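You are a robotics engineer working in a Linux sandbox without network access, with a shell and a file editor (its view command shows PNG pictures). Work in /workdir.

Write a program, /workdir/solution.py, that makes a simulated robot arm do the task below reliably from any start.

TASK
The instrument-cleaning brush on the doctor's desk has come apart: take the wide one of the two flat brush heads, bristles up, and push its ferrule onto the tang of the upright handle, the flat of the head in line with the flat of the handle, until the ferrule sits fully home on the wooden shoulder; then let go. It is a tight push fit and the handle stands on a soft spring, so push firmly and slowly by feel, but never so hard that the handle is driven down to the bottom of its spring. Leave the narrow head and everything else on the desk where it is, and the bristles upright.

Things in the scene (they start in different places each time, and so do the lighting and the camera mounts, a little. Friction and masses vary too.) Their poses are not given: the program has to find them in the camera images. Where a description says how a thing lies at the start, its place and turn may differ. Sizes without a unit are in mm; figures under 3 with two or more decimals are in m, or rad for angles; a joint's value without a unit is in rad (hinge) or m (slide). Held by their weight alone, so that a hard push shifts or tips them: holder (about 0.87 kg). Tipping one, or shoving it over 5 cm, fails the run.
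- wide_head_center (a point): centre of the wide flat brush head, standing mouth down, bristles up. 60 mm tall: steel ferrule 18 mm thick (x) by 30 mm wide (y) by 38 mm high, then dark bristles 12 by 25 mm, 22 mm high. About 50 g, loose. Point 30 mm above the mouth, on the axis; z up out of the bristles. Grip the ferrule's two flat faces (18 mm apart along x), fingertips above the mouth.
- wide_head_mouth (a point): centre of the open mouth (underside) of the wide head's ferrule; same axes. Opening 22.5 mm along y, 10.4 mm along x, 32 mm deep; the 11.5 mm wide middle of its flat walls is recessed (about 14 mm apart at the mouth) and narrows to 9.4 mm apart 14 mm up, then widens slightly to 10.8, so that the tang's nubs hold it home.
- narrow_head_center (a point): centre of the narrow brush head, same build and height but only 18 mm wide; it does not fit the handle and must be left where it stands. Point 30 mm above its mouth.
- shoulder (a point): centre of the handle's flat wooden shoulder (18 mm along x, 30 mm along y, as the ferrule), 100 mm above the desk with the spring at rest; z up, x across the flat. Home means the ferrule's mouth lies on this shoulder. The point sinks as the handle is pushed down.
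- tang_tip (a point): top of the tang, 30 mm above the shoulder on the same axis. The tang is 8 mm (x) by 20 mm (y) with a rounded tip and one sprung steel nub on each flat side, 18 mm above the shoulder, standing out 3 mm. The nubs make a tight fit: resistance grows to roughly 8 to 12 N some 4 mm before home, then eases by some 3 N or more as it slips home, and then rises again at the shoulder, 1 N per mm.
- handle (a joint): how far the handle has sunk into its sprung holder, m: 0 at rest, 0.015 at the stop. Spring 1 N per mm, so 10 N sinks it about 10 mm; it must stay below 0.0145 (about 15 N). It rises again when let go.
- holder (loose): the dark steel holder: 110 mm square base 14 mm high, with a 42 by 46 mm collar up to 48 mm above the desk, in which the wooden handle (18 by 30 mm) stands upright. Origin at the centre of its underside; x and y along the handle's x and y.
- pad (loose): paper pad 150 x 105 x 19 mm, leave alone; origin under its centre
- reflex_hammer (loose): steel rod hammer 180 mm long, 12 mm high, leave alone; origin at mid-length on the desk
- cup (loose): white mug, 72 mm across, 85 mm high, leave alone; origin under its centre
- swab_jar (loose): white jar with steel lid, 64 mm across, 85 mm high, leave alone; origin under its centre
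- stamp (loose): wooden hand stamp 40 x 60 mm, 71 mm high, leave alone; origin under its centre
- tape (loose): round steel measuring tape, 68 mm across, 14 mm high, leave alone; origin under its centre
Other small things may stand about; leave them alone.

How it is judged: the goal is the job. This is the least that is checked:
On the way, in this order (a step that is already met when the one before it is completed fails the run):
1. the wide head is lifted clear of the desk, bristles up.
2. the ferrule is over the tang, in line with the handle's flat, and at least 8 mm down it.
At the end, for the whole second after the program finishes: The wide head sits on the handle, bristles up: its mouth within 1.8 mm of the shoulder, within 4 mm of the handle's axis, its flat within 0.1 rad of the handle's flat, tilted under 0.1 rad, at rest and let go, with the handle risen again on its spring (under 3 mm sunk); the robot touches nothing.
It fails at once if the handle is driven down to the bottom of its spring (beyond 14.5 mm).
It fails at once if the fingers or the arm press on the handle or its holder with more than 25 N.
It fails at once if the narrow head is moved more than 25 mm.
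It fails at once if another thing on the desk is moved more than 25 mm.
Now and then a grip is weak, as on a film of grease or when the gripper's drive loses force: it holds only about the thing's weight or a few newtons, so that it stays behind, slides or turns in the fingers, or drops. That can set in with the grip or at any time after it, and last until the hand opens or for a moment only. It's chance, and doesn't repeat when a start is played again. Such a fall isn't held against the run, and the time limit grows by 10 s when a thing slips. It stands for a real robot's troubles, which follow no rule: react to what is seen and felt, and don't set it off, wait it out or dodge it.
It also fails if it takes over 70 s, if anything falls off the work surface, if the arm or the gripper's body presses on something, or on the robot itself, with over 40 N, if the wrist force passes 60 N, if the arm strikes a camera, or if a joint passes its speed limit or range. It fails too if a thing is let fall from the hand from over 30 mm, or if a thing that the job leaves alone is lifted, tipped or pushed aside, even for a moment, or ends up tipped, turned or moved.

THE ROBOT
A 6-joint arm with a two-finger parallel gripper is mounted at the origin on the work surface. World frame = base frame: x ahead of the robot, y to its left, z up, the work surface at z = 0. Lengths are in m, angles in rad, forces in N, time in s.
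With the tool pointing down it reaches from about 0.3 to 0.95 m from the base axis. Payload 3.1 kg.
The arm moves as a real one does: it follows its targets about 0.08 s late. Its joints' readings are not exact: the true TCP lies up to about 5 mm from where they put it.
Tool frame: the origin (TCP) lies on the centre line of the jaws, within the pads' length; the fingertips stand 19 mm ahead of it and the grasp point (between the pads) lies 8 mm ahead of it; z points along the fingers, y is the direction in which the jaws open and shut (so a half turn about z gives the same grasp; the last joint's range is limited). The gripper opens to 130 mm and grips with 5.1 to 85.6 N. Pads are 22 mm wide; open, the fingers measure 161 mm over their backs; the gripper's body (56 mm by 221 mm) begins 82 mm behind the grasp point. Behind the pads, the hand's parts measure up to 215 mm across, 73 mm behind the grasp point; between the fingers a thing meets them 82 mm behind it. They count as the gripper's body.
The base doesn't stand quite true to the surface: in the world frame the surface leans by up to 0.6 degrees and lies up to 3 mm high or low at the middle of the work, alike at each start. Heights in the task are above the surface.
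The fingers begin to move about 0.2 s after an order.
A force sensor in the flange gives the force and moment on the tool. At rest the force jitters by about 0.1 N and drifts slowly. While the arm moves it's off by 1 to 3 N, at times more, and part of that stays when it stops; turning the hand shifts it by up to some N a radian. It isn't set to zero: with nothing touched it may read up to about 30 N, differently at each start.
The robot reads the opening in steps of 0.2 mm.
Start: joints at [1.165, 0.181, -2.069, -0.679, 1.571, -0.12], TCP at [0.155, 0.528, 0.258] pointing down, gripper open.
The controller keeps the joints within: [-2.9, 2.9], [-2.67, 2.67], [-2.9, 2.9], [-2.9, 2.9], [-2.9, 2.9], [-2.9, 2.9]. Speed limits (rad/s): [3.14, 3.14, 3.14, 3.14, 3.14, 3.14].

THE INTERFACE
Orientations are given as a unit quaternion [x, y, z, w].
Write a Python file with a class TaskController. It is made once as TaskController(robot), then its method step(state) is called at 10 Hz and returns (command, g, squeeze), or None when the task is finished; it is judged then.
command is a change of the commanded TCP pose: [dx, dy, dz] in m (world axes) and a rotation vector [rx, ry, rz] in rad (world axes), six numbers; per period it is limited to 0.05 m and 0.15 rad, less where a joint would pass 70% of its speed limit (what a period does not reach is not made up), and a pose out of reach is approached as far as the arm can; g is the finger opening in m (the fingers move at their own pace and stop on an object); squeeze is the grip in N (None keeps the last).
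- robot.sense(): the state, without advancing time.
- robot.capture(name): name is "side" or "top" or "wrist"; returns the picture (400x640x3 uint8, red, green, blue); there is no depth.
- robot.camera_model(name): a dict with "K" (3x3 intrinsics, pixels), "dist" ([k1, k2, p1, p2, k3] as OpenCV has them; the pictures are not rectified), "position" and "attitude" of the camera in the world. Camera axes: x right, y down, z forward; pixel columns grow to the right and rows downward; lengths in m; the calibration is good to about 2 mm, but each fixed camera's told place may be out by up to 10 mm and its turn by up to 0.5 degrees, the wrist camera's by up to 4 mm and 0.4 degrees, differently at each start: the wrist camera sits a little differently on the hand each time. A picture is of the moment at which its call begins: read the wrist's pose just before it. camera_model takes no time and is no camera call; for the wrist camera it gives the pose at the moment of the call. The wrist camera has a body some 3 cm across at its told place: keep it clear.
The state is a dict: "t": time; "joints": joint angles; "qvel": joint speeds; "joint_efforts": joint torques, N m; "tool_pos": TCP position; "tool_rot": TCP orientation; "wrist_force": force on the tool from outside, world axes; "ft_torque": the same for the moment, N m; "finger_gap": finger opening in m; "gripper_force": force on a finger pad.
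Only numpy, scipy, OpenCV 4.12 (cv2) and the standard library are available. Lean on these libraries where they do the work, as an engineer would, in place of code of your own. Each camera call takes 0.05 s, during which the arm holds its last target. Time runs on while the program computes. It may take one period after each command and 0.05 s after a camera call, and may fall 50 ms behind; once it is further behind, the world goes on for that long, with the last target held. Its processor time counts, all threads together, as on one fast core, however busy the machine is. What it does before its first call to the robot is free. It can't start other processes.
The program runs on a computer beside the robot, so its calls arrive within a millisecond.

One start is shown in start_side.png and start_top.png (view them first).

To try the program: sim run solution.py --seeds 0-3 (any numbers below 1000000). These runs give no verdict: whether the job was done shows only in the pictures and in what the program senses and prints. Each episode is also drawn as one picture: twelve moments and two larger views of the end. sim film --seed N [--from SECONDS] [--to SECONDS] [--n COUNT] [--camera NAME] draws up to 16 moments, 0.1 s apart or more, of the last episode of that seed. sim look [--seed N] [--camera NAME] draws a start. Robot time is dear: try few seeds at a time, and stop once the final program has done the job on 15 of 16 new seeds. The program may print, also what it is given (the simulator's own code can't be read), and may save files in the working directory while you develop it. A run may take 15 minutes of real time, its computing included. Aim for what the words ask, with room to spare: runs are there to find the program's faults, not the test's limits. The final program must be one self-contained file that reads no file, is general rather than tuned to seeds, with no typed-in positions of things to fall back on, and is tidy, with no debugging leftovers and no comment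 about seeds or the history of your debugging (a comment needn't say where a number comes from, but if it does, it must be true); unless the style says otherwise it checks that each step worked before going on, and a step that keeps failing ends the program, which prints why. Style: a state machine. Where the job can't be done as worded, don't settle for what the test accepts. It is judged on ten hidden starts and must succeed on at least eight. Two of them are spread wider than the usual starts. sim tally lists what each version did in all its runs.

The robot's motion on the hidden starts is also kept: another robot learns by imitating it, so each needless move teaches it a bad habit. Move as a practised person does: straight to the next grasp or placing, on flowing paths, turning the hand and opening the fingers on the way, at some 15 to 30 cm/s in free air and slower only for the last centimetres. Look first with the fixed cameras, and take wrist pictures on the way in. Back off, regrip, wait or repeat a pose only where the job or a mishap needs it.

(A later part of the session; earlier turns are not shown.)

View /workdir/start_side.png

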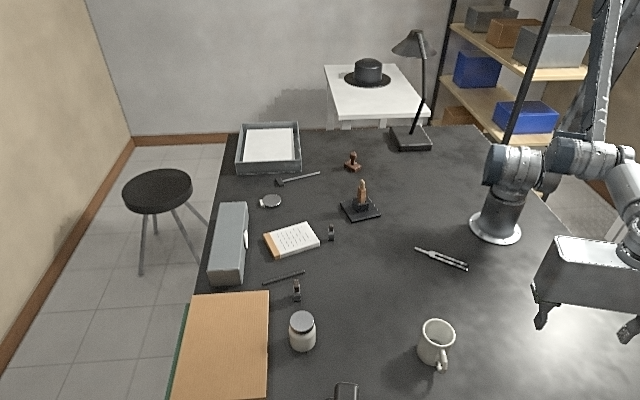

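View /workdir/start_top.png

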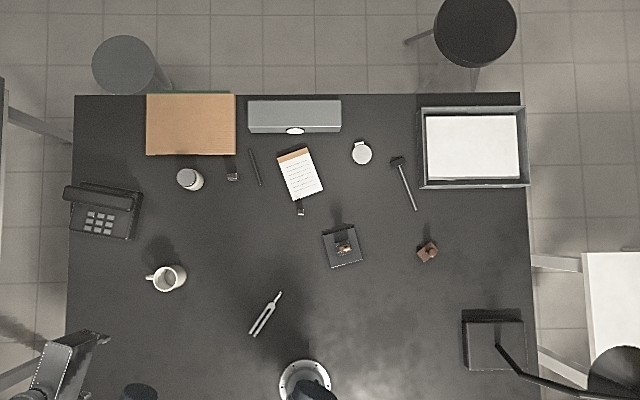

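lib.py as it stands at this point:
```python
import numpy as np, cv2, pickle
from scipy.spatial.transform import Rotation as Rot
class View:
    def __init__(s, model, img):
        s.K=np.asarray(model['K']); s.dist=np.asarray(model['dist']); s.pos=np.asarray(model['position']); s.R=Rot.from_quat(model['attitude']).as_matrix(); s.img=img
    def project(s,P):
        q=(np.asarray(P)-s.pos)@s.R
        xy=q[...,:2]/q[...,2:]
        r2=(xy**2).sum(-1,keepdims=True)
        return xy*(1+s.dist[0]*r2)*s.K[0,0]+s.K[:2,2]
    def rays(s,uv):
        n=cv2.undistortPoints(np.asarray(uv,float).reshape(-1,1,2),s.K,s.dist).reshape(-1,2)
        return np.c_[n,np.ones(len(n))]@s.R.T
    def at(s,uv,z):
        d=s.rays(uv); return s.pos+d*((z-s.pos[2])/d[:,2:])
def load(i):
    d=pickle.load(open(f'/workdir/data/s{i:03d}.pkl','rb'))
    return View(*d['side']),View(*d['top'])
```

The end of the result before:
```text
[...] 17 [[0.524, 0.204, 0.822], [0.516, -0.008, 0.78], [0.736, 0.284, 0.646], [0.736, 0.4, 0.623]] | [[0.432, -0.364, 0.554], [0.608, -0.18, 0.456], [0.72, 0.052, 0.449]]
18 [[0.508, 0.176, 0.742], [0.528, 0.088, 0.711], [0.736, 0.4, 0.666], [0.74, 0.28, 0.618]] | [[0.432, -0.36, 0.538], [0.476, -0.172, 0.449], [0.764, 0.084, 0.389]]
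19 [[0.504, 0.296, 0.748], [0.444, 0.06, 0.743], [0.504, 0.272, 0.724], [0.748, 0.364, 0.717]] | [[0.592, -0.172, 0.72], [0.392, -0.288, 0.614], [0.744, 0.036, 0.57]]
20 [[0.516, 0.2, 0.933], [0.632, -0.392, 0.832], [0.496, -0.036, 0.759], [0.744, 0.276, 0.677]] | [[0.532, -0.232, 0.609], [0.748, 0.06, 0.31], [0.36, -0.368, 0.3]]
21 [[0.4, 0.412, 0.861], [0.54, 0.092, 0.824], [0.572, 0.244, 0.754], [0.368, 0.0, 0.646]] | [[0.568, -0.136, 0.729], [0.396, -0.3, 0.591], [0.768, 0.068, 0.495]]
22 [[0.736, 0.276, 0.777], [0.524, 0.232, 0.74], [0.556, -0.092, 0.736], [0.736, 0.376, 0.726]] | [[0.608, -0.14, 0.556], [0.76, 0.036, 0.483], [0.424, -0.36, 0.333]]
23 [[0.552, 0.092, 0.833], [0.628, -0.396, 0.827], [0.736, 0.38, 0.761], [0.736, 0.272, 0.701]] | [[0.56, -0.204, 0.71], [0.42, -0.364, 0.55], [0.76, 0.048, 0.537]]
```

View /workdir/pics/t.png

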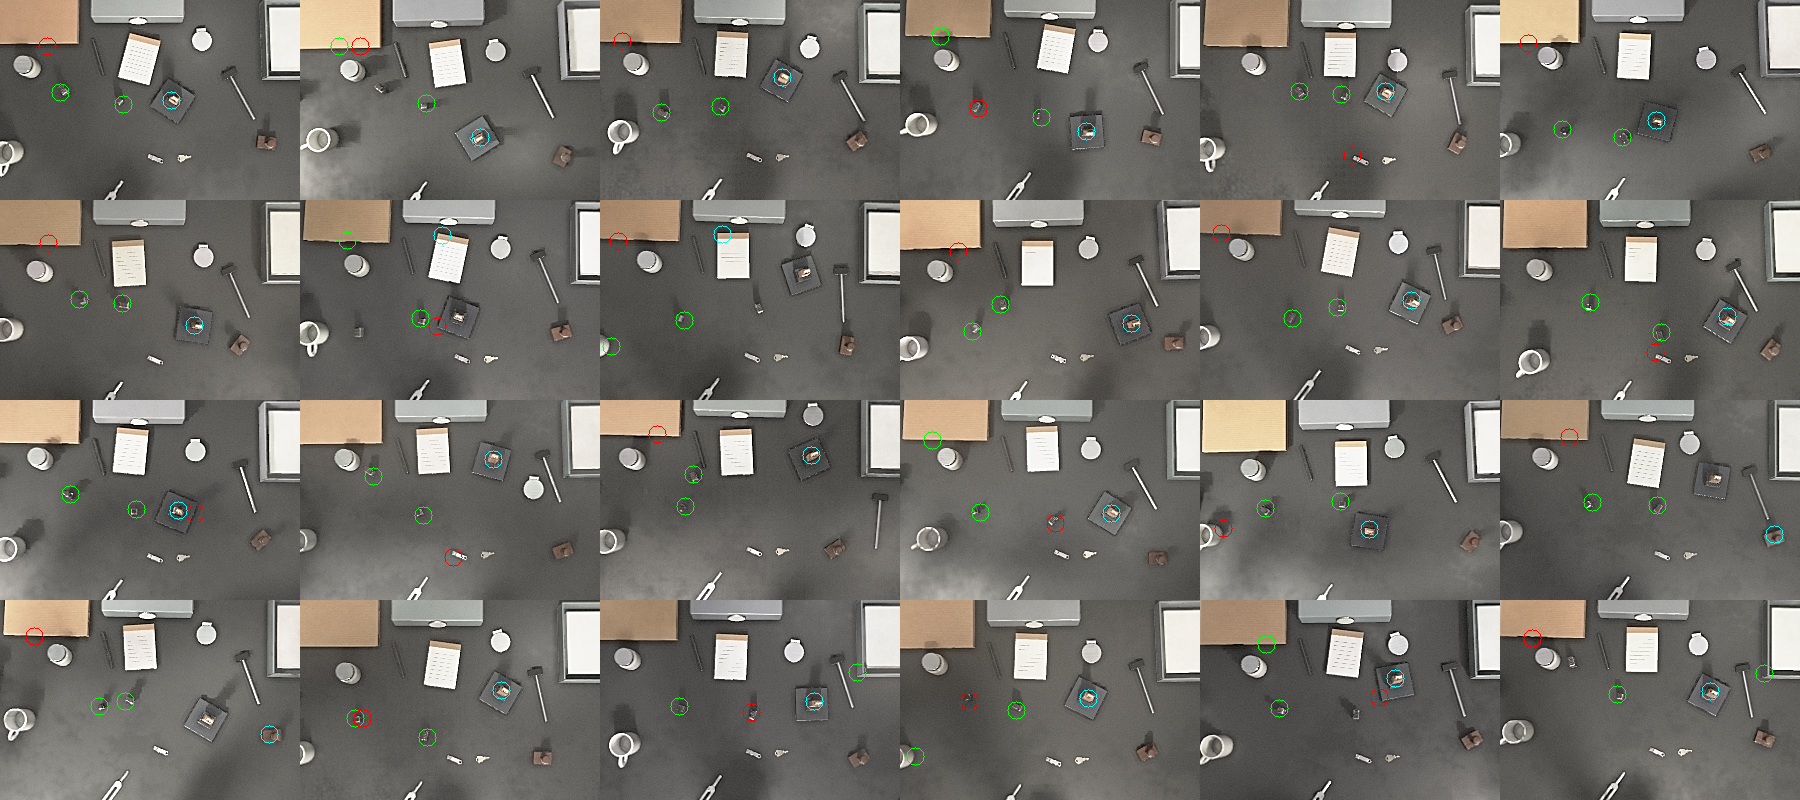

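```bash
cd /workdir; cat > probe1.py <<'E'
import sys; sys.path.insert(0,'/workdir')
E
cat lib.py | grep -v "^def load" | head -n -2 >> probe1.py; sed -n '2,/^if __name__/p' coarse.py | head -n -1 >> probe1.py; cat >> probe1.py <<'E'
def down(yaw): return Rot.from_euler('z',yaw+np.pi/2)*Rot.from_euler('x',np.pi)
class TaskController:
    def __init__(s,r): s.r=r; s.g=s.run(); s.log=[]
    def step(s,st):
        s.st=st; return next(s.g,None)
    def go(s,p,yaw,n,g):
        p0,R0=s.p.copy(),s.R; rv=(down(yaw)*R0.inv()).as_rotvec()
        for k in range(1,n+4):
            u=min(k/n,1); u=u*u*(3-2*u)
            if k%2==0 or k==n+3:
                st=s.r.sense(); s.log.append((st,s.r.camera_model('wrist'),s.r.capture('wrist')))
            pn=p0+(p-p0)*u; Rn=Rot.from_rotvec(rv*u)*R0
            c=np.r_[pn-s.p,(Rn*s.R.inv()).as_rotvec()]; s.p,s.R=pn,Rn
            yield c,g,20
        print('err',s.st['t'],s.r.sense()['tool_pos']-p)
    def run(s):
        v=[View(s.r.camera_model(n),s.r.capture(n)) for n in ('side','top')]
        hs=sorted([h for h in heads(*v) if h[0]<.7][:2],key=lambda h:-h[1]); H=handle(*v)[0]
        s.p=s.st['tool_pos'].copy(); s.R=Rot.from_quat(s.st['tool_rot'])
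        yield from s.go(np.r_[hs[0][:2],.11],0,18,.06)
        yield from s.go(np.r_[hs[1][:2],.11],0,10,.06)
        yield from s.go(np.r_[hs[1][:2],.18],0,5,.06)
        yield from s.go(np.r_[H[:2],.17],0,10,.018)
        k='%08d'%int(abs(v[1].pos[0])*1e8); print('KEY',k)
        pickle.dump((hs,H,s.log),open(f'/workdir/data/p1_{k}.pkl','wb'))
E
sim run probe1.py --seeds 5-6; ls data | grep p1
```

```text
seed 5: ran (8.35 s)
  peaks (forces smoothed over 0.04 s; joint_speed as a share of its limit): {'wrist_N': 7.94, 'joint_speed': 0.31}
  printed:
    err 2.75 [-0.00077908  0.00064999  0.00278061]
    err 4.4 [-0.00067681  0.00050544  0.00273768]
    err 5.4 [-0.00119951  0.00115483  0.00286836]
    err 7.05 [-0.00074468  0.0003305   0.00281757]
    KEY 45684536
seed 6: ran (8.35 s)
  peaks (forces smoothed over 0.04 s; joint_speed as a share of its limit): {'wrist_N': 9.92, 'joint_speed': 0.34}
  printed:
    err 2.75 [-0.00098296  0.00100506  0.00277332]
    err 4.4 [-0.00074926  0.00042696  0.0027228 ]
    err 5.4 [-0.00117858  0.00158825  0.00285207]
    err 7.05 [-0.00032046  0.0019032   0.00290844]
    KEY 48222453
seed 5 drawn, picture: /workdir/pics/film_28_5.png
seed 6 drawn, picture: /workdir/pics/film_28_6.png
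2 run
p1_45684536.pkl
p1_48222453.pkl
```

```bash
cd /workdir; cat > t2.py <<'E'
from lib import *
import sys
hs,H,log=pickle.load(open(sys.argv[1],'rb'))
print(len(log))
for st,m,im in log: print(round(st['t'],2),st['tool_pos'].round(4),st['wrist_force'].round(1),st['finger_gap'],(Rot.from_quat(st['tool_rot']).inv().apply(m['position']-st['tool_pos'])).round(4))
idx=[3,5,7,10,13,15,17,21,23,25,26,28]
ims=[log[i][2][...,::-1] for i in idx]
cv2.imwrite(sys.argv[2],np.vstack([np.hstack(ims[i*3:i*3+3]) for i in range(4)]))
E
python3 t2.py data/p1_45684536.pkl pics/t.png;python3 t2.py data/p1_48222453.pkl pics/t2.png >/dev/null
```

View /workdir/pics/t.png

View /workdir/pics/t2.png

```text
29
0.2 [0.156  0.5269 0.2549] [ 1.2 -8.3 -1.5] 0.130338 [ 0.076  -0.011  -0.1587]
0.45 [0.1679 0.5168 0.2504] [ 0.6 -7.5 -0.9] 0.097812 [ 0.076  -0.0109 -0.1587]
0.7 [0.1978 0.4913 0.2367] [ 0.5 -7.6 -1.1] 0.060372 [ 0.076  -0.011  -0.1587]
0.95 [0.2392 0.4562 0.2184] [ 0.2 -6.2 -0.5] 0.059904 [ 0.076  -0.011  -0.1587]
1.2 [0.2873 0.4151 0.1953] [ 0.5 -7.  -1.3] 0.059904 [ 0.076  -0.011  -0.1587]
1.45 [0.3376 0.3719 0.1714] [ 1.9 -8.4 -2. ] 0.059904 [ 0.076  -0.0109 -0.1587]
1.7 [0.3843 0.3314 0.1489] [ 0.3 -7.3 -2. ] 0.059904 [ 0.076  -0.011  -0.1587]
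1.95 [0.4208 0.2967 0.1289] [ 0.3 -8.2 -1.4] 0.059904 [ 0.076  -0.0109 -0.1587]
2.2 [0.4464 0.275  0.1169] [ 1.  -8.1 -2.1] 0.059904 [ 0.076  -0.0109 -0.1587]
2.45 [0.4551 0.2682 0.1129] [ 1.2 -8.7 -1.5] 0.059904 [ 0.076  -0.011  -0.1587]
2.6 [0.4552 0.2686 0.1128] [ 1.2 -8.3 -1.3] 0.059904 [ 0.076  -0.011  -0.1587]
2.85 [0.4555 0.2686 0.1131] [ 1.8 -7.6 -0.3] 0.059904 [ 0.076  -0.0109 -0.1587]
3.1 [0.4507 0.2437 0.1123] [ 1.  -7.5 -1. ] 0.059904 [ 0.076  -0.0109 -0.1587]
3.35 [0.4428 0.1938 0.1126] [ 1.6 -7.7 -0.9] 0.059904 [ 0.076  -0.0109 -0.1587]
3.6 [0.4339 0.1365 0.1127] [ 0.3 -7.4 -2. ] 0.059904 [ 0.076  -0.011  -0.1587]
3.85 [0.4266 0.0915 0.1127] [  1.1 -12.8  -2.2] 0.059904 [ 0.076  -0.0109 -0.1587]
4.1 [0.4235 0.0765 0.1127] [ 1.1 -7.8 -1.2] 0.059904 [ 0.076  -0.0109 -0.1587]
4.25 [0.4234 0.0765 0.1127] [ 0.9 -7.8 -1.5] 0.059904 [ 0.076  -0.011  -0.1587]
4.5 [0.4223 0.0765 0.1149] [ 0.7 -7.8 -2.6] 0.059904 [ 0.076  -0.011  -0.1587]
4.75 [0.4221 0.077  0.1427] [ 0.8 -7.2 -2. ] 0.059904 [ 0.076  -0.0109 -0.1587]
5.0 [0.4228 0.0775 0.1774] [ 1.2 -7.9 -0.3] 0.059904 [ 0.076  -0.011  -0.1587]
5.25 [0.4223 0.0775 0.1826] [ 1.  -8.1 -1.4] 0.059904 [ 0.076  -0.011  -0.1587]
5.5 [0.4234 0.0771 0.1831] [ 1.3 -7.4 -1.5] 0.059904 [ 0.076  -0.011  -0.1587]
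5.75 [0.4299 0.0625 0.1811] [ 1.1 -7.2 -1.7] 0.02808 [ 0.076  -0.011  -0.1587]
6.0 [0.4437 0.0338 0.1785] [ 1.  -8.3 -1.4] 0.018018 [ 0.076  -0.011  -0.1587]
6.25 [0.4589 0.0022 0.1757] [ 0.9 -8.  -2. ] 0.018018 [ 0.076  -0.011  -0.1587]
6.5 [ 0.4712 -0.0229  0.1737] [ 2.2 -8.3 -1.8] 0.018018 [ 0.076  -0.0109 -0.1587]
6.75 [ 0.4755 -0.032   0.1731] [ 1.5 -8.9 -1.4] 0.018018 [ 0.076  -0.011  -0.1587]
6.9 [ 0.4754 -0.0318  0.1729] [ 1.  -8.2 -1.6] 0.018018 [ 0.076  -0.011  -0.1587]
```

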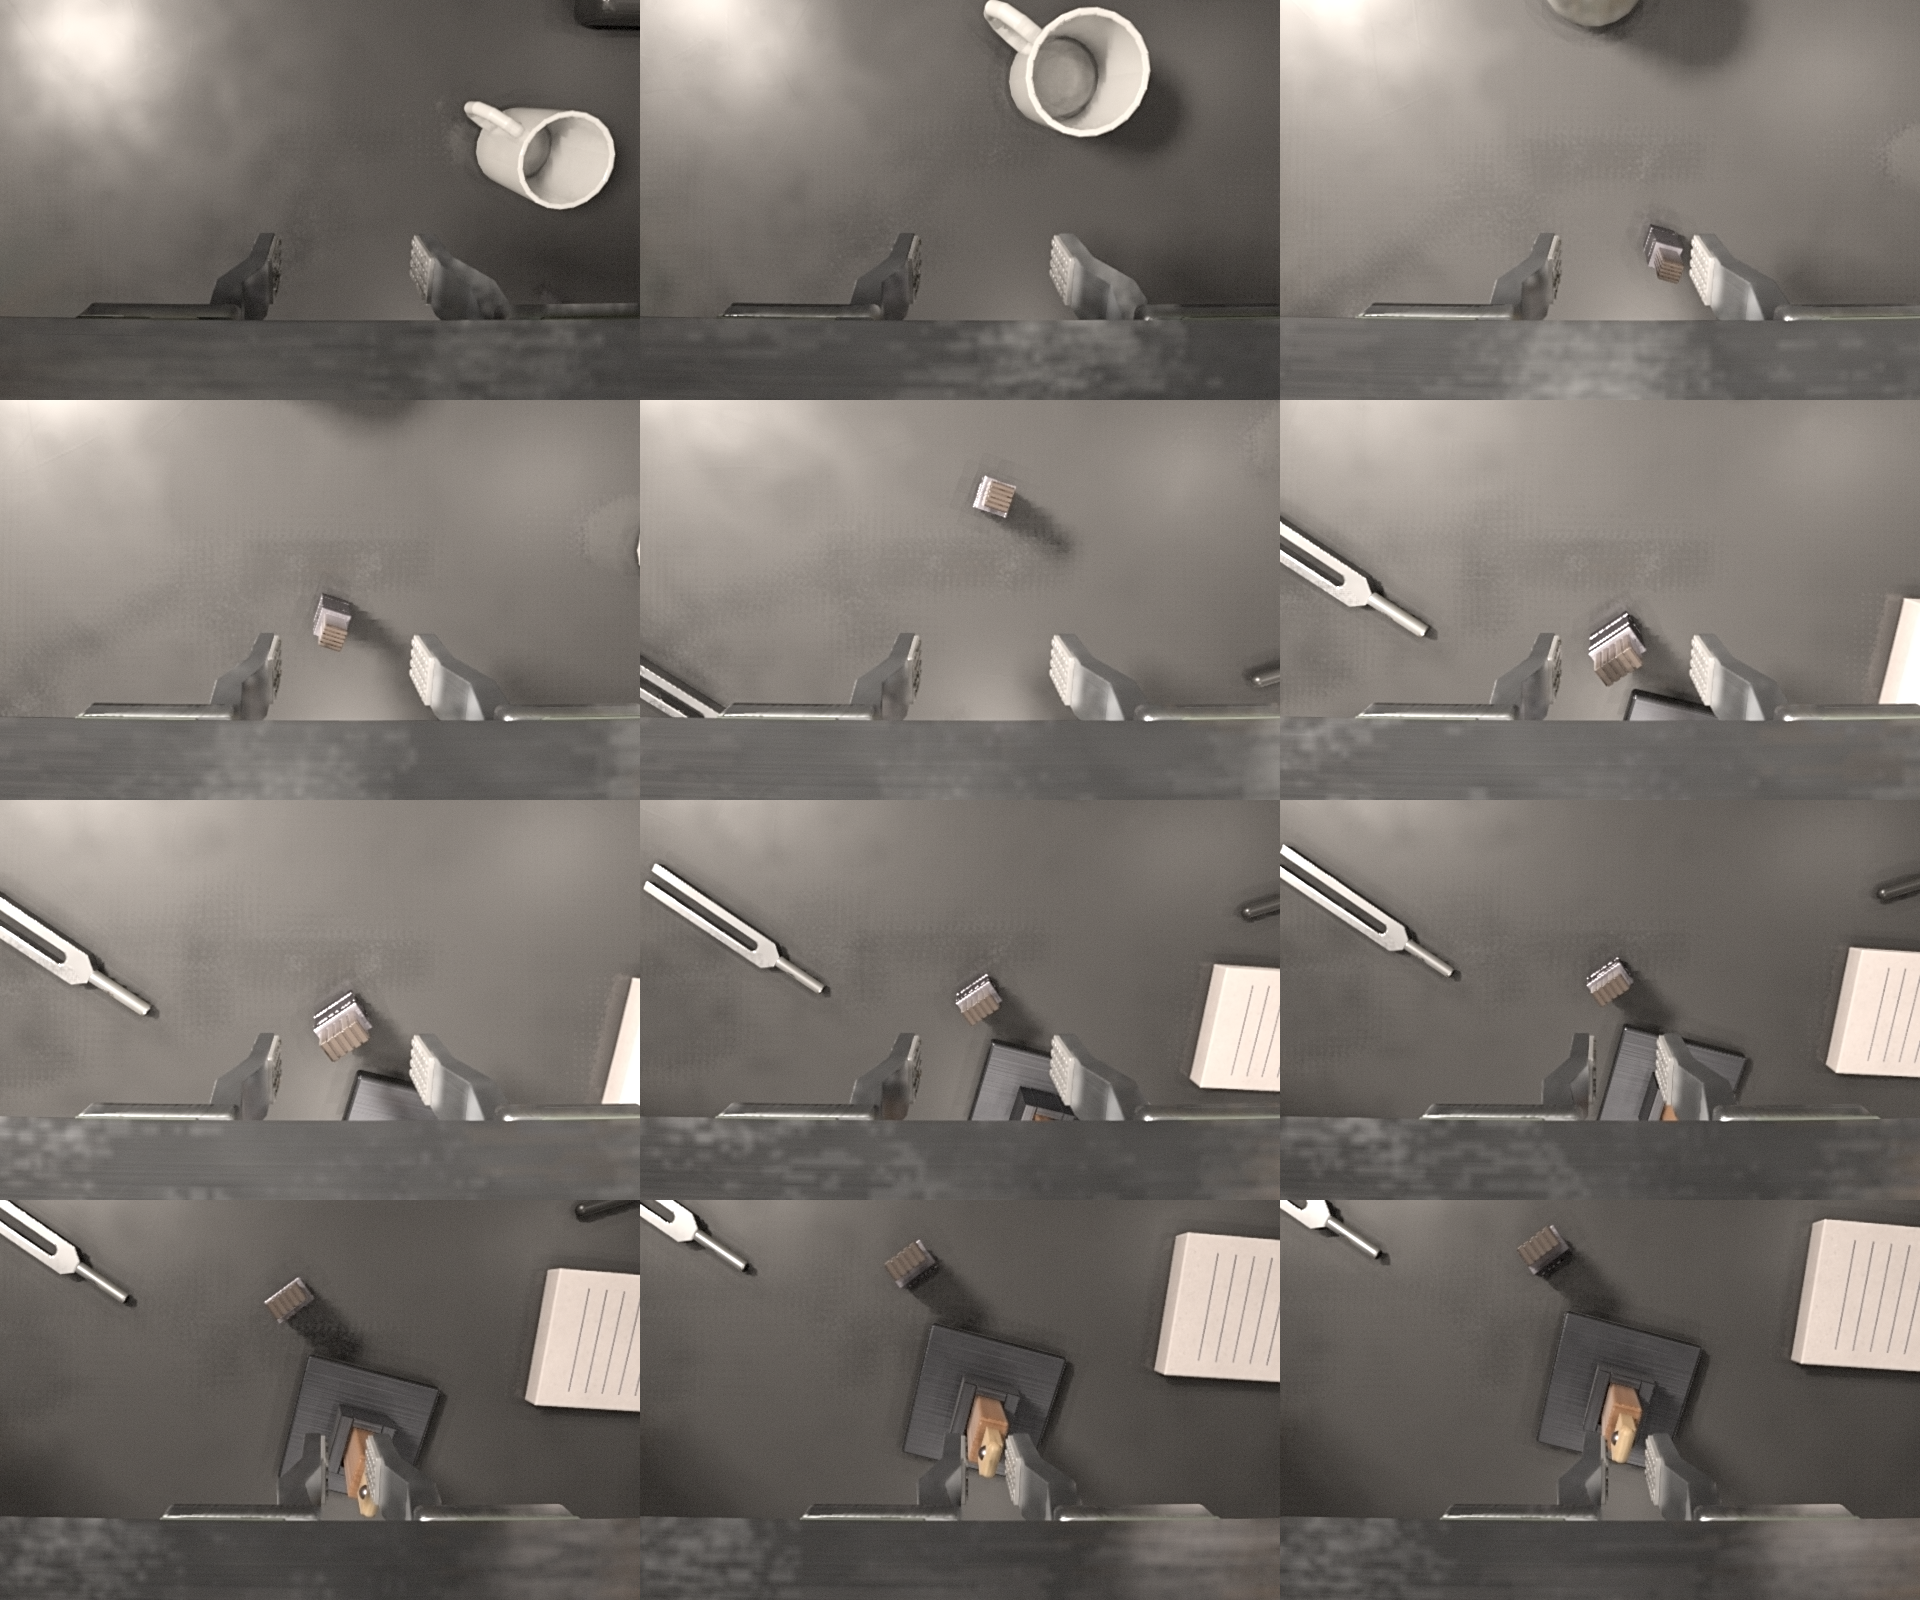

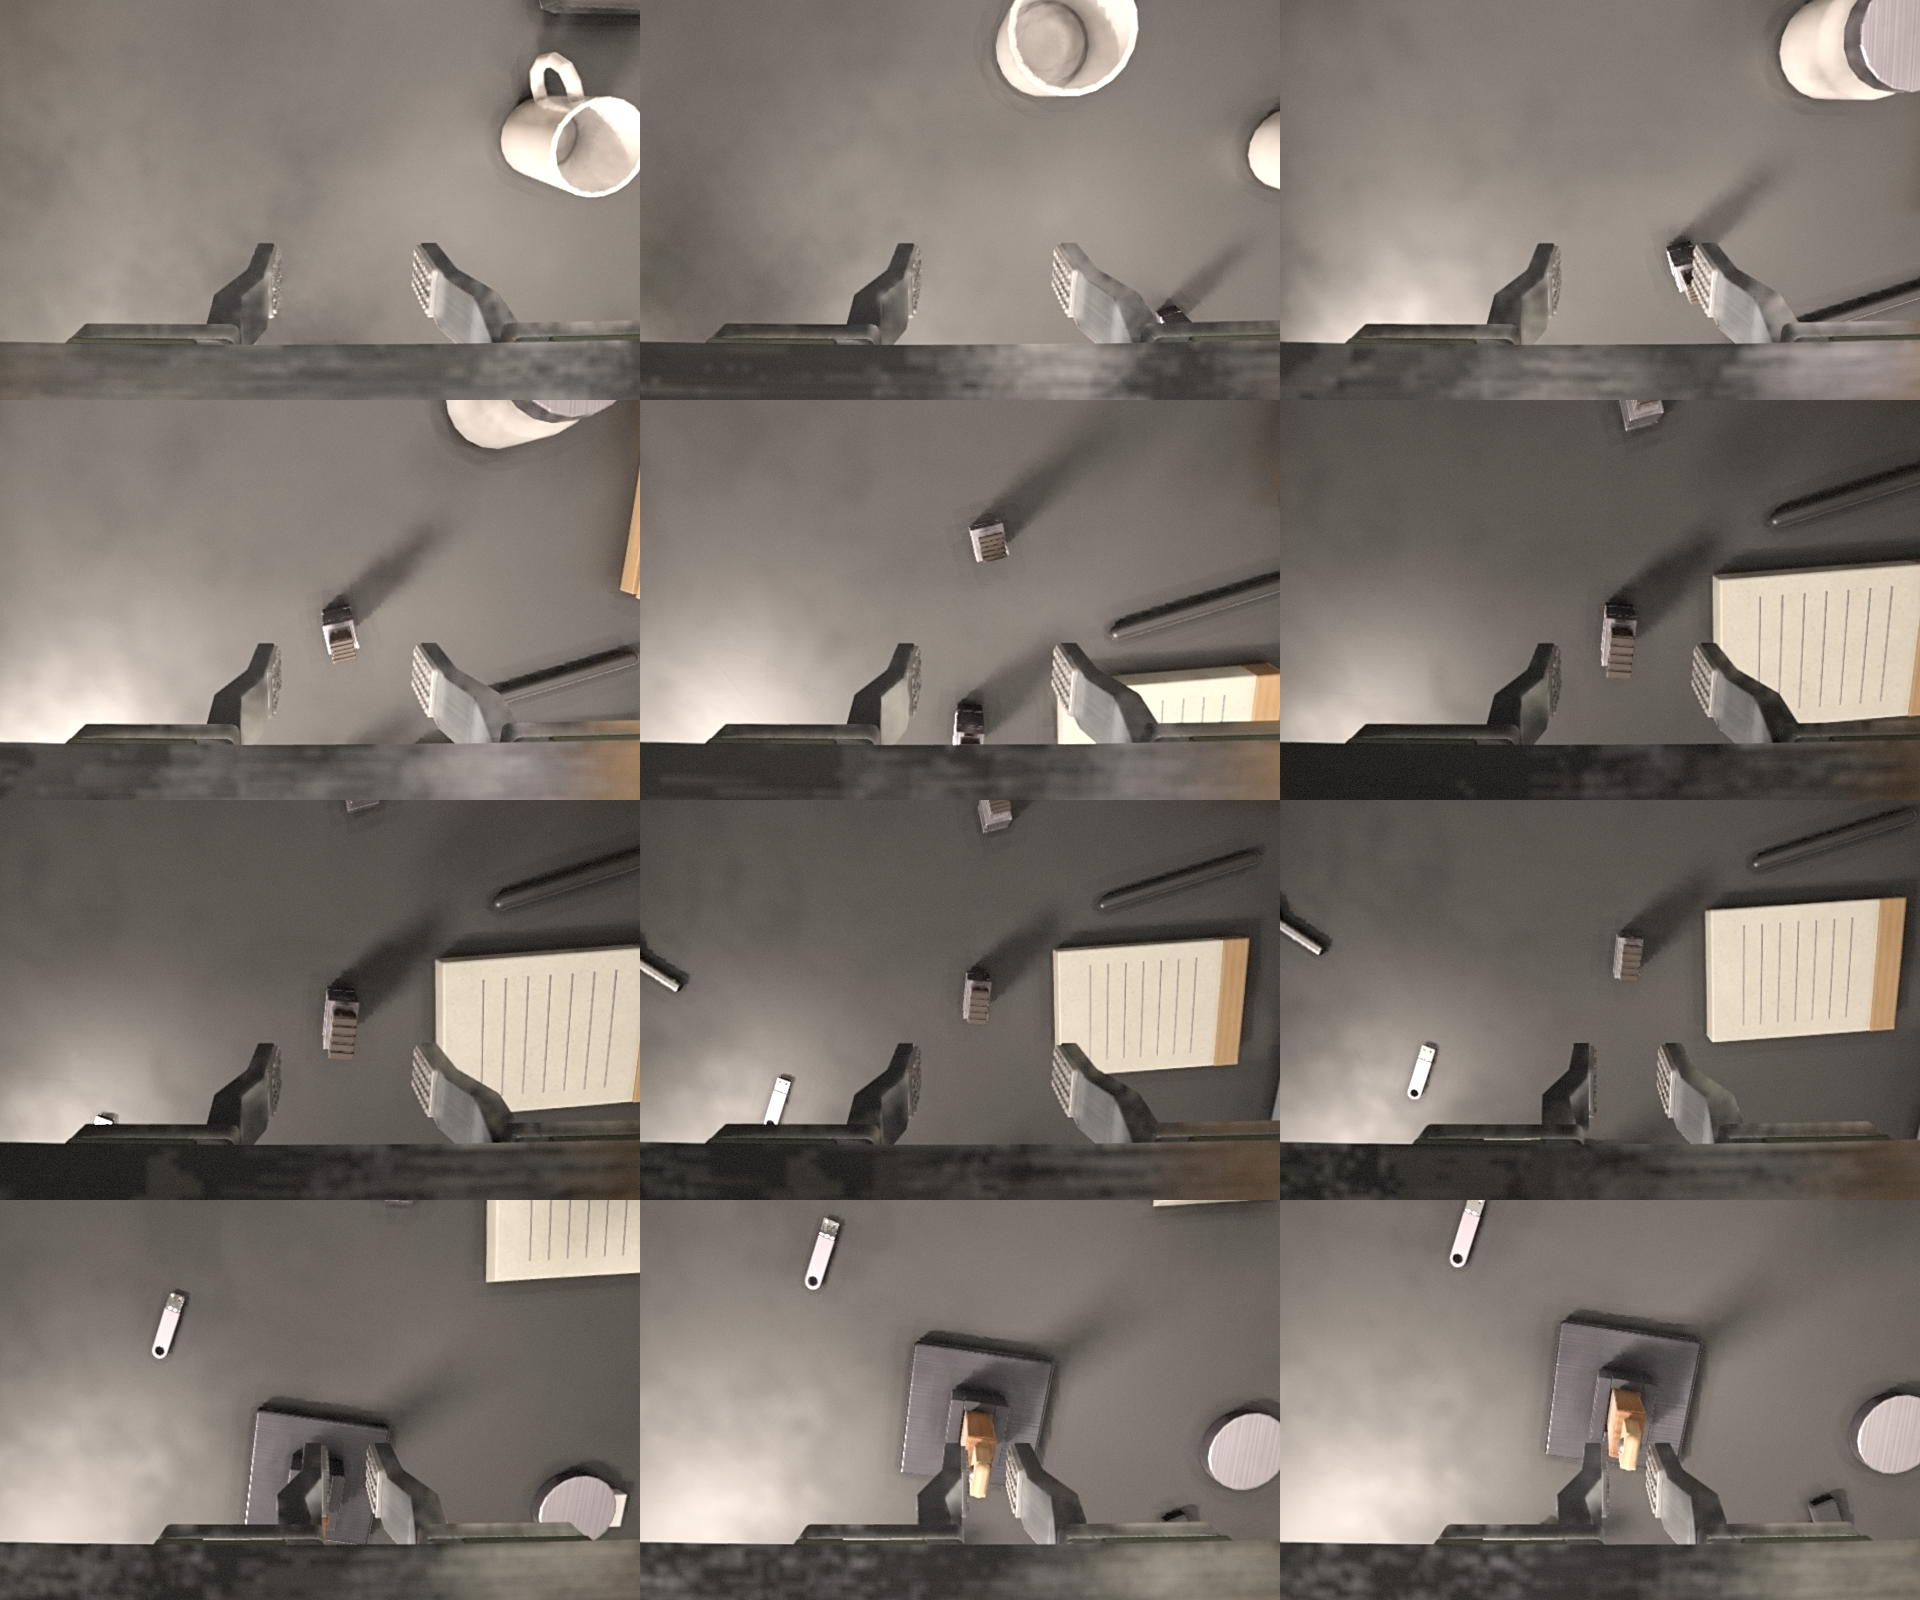

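```bash
cd /workdir; cat > t3.py <<'E'
from lib import *
rows=[]
for f in ('data/p1_45684536.pkl','data/p1_48222453.pkl'):
    hs,H,log=pickle.load(open(f,'rb'))
    r=[log[i][2][170:330,265:425,::-1] for i in (10,17,28)]
    rows.append(np.hstack(r))
cv2.imwrite('pics/t.png',cv2.resize(np.vstack(rows),None,fx=4,fy=4,interpolation=cv2.INTER_CUBIC))
rows=[]
for f in ('data/p1_45684536.pkl','data/p1_48222453.pkl'):
    hs,H,log=pickle.load(open(f,'rb'))
    r=[log[0][2][220:350,90:230,::-1],log[10][2][220:350,195:305,::-1],log[10][2][220:350,395:515,::-1],log[0][2][220:350,465:605,::-1]]
    rows.append(np.hstack(r))
cv2.imwrite('pics/t2.png',cv2.resize(np.vstack(rows),None,fx=3.8,fy=3.8,interpolation=cv2.INTER_CUBIC))
E
python3 t3.py
```

View /workdir/pics/t.png

View /workdir/pics/t2.png

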